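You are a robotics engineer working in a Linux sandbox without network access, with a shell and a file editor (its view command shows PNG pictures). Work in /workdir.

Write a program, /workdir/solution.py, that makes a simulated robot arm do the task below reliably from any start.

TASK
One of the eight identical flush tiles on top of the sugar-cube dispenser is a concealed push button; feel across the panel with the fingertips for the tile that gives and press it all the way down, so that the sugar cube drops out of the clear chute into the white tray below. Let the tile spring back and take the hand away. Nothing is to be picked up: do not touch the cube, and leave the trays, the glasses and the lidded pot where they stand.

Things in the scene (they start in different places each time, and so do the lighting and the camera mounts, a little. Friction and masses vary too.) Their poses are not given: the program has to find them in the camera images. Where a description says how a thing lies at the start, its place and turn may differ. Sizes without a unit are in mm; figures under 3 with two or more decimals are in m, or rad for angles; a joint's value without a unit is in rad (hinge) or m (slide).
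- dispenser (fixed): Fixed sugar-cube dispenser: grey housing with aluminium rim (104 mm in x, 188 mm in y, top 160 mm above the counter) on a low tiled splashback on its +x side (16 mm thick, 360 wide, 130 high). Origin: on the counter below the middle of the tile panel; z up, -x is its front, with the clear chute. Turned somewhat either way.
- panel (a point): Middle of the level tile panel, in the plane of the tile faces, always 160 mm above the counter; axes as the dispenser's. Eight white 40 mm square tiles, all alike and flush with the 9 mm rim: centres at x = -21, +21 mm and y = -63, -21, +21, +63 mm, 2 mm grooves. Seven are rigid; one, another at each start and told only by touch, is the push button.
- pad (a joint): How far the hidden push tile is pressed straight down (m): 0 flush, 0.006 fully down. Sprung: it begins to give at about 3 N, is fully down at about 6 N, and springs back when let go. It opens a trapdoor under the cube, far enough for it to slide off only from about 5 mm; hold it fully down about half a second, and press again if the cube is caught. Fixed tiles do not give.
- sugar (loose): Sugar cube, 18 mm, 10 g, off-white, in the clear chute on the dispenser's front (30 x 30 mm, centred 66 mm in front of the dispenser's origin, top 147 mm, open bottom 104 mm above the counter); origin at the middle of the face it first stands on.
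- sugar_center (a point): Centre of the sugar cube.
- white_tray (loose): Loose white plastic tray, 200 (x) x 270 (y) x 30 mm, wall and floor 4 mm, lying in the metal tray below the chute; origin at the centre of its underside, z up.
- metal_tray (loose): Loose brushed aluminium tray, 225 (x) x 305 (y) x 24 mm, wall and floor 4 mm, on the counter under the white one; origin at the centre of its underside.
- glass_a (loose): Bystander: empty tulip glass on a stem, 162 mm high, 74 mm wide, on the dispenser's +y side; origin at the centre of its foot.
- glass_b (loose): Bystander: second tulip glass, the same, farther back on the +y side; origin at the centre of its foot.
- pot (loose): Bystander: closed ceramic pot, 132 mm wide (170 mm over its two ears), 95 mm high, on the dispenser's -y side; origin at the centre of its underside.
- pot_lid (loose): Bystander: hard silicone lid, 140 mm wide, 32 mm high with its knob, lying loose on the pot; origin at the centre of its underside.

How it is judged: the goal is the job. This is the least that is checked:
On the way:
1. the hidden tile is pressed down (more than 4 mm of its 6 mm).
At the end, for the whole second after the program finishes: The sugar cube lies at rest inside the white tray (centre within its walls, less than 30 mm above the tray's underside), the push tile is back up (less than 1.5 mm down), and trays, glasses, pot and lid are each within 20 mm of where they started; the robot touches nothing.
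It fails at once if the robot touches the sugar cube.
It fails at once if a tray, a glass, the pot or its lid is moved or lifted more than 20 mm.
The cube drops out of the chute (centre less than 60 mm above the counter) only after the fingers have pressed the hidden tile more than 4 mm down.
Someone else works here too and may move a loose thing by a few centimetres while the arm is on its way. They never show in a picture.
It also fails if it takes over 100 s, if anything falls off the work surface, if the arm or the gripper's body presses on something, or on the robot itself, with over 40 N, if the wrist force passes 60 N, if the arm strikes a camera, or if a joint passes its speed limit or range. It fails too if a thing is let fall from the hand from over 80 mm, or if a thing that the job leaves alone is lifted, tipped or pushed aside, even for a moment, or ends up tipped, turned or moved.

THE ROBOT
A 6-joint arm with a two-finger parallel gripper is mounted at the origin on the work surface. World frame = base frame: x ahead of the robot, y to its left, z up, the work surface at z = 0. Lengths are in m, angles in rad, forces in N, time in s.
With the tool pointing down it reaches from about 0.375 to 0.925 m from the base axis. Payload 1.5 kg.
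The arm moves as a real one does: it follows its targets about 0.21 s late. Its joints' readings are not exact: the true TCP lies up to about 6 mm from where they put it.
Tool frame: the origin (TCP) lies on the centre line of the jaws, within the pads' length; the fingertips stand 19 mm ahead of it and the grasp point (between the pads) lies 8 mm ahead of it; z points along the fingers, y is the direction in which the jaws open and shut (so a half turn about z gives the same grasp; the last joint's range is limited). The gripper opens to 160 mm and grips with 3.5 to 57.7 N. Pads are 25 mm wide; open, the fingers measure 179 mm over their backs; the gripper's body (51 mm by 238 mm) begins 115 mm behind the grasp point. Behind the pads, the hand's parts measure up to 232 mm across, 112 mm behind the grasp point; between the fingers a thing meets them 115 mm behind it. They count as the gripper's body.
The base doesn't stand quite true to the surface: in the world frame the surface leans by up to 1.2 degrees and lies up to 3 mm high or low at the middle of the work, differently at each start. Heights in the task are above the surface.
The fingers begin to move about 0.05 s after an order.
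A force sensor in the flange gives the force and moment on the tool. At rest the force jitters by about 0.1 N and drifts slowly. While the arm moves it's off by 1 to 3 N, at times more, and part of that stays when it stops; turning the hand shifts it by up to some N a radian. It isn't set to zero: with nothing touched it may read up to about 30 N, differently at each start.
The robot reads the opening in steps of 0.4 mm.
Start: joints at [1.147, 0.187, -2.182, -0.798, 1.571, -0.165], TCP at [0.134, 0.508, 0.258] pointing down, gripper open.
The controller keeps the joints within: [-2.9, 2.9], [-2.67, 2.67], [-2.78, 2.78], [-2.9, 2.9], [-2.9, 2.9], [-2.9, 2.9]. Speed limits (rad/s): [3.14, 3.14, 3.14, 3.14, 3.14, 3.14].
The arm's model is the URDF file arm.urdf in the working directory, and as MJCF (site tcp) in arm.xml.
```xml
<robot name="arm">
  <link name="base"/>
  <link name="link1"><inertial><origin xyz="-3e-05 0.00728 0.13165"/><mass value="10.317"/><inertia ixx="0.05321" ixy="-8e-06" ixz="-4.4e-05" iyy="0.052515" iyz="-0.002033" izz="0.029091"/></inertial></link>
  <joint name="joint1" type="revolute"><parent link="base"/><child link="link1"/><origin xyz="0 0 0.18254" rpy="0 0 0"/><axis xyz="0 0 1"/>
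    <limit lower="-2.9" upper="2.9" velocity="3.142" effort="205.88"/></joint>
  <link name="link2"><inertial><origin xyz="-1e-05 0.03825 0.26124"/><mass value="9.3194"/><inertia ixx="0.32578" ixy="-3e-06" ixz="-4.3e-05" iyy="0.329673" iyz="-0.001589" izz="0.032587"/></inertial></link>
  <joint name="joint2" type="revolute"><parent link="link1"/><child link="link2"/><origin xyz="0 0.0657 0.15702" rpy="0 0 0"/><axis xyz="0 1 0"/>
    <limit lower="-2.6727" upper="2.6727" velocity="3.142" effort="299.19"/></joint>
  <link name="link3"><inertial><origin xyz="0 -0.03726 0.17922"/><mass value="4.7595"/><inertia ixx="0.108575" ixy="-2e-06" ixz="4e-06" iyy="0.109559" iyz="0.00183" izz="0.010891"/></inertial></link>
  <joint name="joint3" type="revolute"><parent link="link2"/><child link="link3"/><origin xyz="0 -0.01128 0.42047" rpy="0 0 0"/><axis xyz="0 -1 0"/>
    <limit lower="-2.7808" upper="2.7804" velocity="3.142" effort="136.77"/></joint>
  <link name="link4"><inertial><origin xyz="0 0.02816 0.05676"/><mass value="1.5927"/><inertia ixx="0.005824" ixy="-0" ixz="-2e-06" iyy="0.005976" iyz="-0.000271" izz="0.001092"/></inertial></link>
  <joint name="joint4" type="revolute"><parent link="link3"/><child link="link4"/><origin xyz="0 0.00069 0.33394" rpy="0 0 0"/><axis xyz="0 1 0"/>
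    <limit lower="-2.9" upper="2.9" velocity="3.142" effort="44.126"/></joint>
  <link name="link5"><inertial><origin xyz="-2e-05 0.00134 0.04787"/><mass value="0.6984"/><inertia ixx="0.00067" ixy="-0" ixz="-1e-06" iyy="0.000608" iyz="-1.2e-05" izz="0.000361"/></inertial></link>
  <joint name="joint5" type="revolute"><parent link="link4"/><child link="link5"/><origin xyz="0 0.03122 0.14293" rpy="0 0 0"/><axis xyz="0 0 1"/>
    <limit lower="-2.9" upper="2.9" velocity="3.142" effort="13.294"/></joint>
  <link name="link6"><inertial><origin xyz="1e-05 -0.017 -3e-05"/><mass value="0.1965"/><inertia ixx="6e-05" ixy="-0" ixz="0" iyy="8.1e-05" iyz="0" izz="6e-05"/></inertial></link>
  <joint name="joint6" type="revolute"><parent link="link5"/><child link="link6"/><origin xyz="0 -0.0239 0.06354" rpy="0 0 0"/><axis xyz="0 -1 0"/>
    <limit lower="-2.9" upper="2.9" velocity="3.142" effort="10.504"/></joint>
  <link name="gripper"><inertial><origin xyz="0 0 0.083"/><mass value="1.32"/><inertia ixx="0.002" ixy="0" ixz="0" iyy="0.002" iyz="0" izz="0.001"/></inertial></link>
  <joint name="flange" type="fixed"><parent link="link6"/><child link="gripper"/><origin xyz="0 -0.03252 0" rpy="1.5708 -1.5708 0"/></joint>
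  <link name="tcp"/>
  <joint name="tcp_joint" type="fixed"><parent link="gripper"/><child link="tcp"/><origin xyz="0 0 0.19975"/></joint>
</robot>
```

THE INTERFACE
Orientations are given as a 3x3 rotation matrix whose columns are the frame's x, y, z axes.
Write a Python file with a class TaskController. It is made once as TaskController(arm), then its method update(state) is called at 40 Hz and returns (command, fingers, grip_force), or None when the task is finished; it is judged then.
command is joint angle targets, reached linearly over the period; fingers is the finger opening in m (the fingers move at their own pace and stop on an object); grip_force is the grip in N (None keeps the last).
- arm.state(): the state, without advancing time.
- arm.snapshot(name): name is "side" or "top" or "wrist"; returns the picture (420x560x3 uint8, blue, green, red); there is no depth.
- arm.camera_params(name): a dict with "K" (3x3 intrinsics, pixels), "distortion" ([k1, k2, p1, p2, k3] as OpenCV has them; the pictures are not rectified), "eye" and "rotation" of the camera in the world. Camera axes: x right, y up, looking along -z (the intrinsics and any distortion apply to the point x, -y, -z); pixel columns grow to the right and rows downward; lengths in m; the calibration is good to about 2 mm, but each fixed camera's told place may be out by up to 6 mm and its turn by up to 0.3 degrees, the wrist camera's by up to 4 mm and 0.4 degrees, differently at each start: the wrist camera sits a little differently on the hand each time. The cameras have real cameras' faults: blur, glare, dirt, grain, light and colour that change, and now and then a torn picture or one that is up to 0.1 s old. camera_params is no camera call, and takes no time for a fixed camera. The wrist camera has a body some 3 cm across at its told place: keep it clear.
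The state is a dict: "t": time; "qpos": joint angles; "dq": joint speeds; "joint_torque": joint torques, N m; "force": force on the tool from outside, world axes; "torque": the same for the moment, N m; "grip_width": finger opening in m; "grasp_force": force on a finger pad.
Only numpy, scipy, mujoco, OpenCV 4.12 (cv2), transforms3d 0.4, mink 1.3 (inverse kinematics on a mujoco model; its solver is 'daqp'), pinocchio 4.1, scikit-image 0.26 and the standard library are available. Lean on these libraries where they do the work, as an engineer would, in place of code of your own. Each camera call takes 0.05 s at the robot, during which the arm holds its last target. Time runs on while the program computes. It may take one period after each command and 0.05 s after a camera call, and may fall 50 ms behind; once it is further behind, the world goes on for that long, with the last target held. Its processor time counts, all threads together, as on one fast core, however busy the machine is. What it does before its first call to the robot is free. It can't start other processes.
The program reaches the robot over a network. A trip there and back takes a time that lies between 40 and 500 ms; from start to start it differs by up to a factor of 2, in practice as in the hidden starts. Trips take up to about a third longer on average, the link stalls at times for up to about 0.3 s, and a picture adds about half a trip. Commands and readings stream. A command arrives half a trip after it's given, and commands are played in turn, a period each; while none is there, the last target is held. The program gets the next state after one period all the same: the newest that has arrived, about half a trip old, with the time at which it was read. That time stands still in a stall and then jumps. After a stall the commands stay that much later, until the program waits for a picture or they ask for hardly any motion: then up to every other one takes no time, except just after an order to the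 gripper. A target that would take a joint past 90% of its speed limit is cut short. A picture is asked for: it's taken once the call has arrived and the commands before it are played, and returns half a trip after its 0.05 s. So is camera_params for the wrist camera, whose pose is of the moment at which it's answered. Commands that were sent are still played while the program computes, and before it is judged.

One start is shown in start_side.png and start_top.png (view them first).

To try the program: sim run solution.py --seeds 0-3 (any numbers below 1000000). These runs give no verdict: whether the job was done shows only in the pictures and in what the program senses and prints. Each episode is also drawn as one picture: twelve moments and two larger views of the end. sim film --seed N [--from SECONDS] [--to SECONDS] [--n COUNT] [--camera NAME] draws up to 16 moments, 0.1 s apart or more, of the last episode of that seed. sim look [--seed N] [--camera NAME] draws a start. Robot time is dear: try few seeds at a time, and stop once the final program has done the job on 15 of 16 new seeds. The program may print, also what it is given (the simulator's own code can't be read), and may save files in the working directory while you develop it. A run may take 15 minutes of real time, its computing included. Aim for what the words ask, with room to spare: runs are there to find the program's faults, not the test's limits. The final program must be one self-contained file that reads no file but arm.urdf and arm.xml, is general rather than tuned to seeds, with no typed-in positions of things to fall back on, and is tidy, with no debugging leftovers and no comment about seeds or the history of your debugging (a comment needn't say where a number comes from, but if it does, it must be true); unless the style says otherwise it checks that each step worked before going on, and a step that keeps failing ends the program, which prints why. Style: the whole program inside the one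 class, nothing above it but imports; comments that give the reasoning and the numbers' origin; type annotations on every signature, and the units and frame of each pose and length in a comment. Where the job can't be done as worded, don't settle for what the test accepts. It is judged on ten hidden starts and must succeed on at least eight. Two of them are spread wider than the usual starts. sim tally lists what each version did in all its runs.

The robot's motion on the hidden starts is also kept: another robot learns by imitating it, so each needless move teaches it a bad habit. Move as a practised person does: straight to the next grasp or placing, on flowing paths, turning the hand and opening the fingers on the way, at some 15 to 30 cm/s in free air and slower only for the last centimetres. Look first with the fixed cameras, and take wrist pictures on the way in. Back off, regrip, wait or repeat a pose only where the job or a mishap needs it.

View /workdir/start_side.png

View /workdir/start_top.png

```bash
cd /workdir; ls -la; cat arm.xml; sim --help; sim run --help; sim look --help; sim film --help; nproc
```

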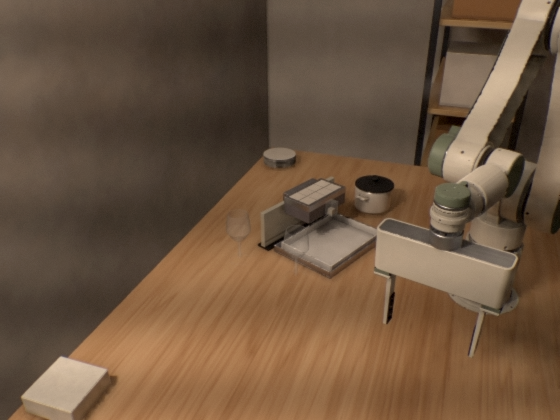

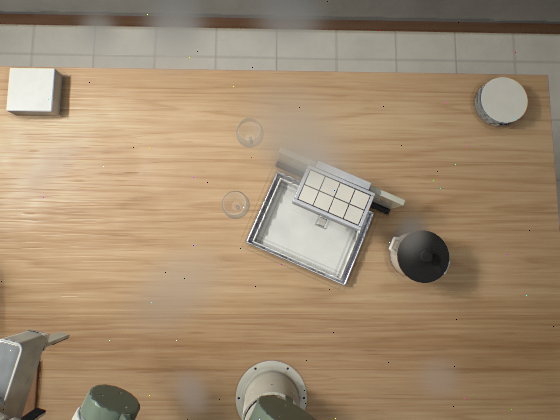

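```text
total 580
drwxr-xr-x  3 agent agent   4096 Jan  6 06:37 .
drwxr-xr-x 23 root  root    4096 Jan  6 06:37 ..
-rw-r--r--  1 agent agent   3054 Jan  1  1970 arm.urdf
-rw-r--r--  1 agent agent   2090 Jan  1  1970 arm.xml
drwxr-xr-x  2 agent agent   4096 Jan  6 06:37 pics
-rw-r--r--  1 agent agent 288703 Jan  1  1970 start_side.png
-rw-r--r--  1 agent agent 279174 Jan  1  1970 start_top.png
<mujoco model="arm">
  <compiler angle="radian" eulerseq="XYZ"/>
  <worldbody>
    <body name="link1" pos="0 0 0.18254" euler="0 0 0">
      <joint name="joint1" axis="0 0 1" range="-2.9 2.9" armature="4.97"/>
      <inertial pos="-3e-05 0.00728 0.13165" mass="10.317" fullinertia="0.05321 0.052515 0.029091 -8e-06 -4.4e-05 -0.002033"/>
      <body name="link2" pos="0 0.0657 0.15702" euler="0 0 0">
        <joint name="joint2" axis="0 1 0" range="-2.6727 2.6727" armature="8.31"/>
        <inertial pos="-1e-05 0.03825 0.26124" mass="9.3194" fullinertia="0.32578 0.329673 0.032587 -3e-06 -4.3e-05 -0.001589"/>
        <body name="link3" pos="0 -0.01128 0.42047" euler="0 0 0">
          <joint name="joint3" axis="0 -1 0" range="-2.7808 2.7804" armature="2.73"/>
          <inertial pos="0 -0.03726 0.17922" mass="4.7595" fullinertia="0.108575 0.109559 0.010891 -2e-06 4e-06 0.00183"/>
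          <body name="link4" pos="0 0.00069 0.33394" euler="0 0 0">
            <joint name="joint4" axis="0 1 0" range="-2.9 2.9" armature="0.348"/>
            <inertial pos="0 0.02816 0.05676" mass="1.5927" fullinertia="0.005824 0.005976 0.001092 -0 -2e-06 -0.000271"/>
            <body name="link5" pos="0 0.03122 0.14293" euler="0 0 0">
              <joint name="joint5" axis="0 0 1" range="-2.9 2.9" armature="0.0732"/>
              <inertial pos="-2e-05 0.00134 0.04787" mass="0.6984" fullinertia="0.00067 0.000608 0.000361 -0 -1e-06 -1.2e-05"/>
              <body name="link6" pos="0 -0.0239 0.06354" euler="0 0 0">
                <joint name="joint6" axis="0 -1 0" range="-2.9 2.9" armature="0.0437"/>
                <inertial pos="1e-05 -0.017 -3e-05" mass="0.1965" fullinertia="6e-05 8.1e-05 6e-05 -0 0 0"/>
                <body name="gripper" pos="0 -0.03252 0" euler="1.5708 -1.5708 0">
                  <inertial pos="0 0 0.083" mass="1.32" diaginertia="0.002 0.002 0.001"/>
                  <site name="tcp" pos="0 0 0.19975"/>
                </body>
              </body>
            </body>
          </body>
        </body>
      </body>
    </body>
  </worldbody>
</mujoco>usage: sim [-h] {run,look,film,tally} ...

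positional arguments:
  {run,look,film,tally}

options:
  -h, --help            show this help message and exit
usage: sim run [-h] [--seeds SEEDS] [--film] program

positional arguments:
  program

options:
  -h, --help     show this help message and exit
  --seeds SEEDS
  --film
usage: sim look [-h] [--seed SEED] [--camera CAMERA]

options:
  -h, --help       show this help message and exit
  --seed SEED
  --camera CAMERA
usage: sim film [-h] [--seed SEED] [--from START] [--to STOP] [--n N]
                [--camera CAMERA]

options:
  -h, --help       show this help message and exit
  --seed SEED
  --from START
  --to STOP
  --n N
  --camera CAMERA
4
```

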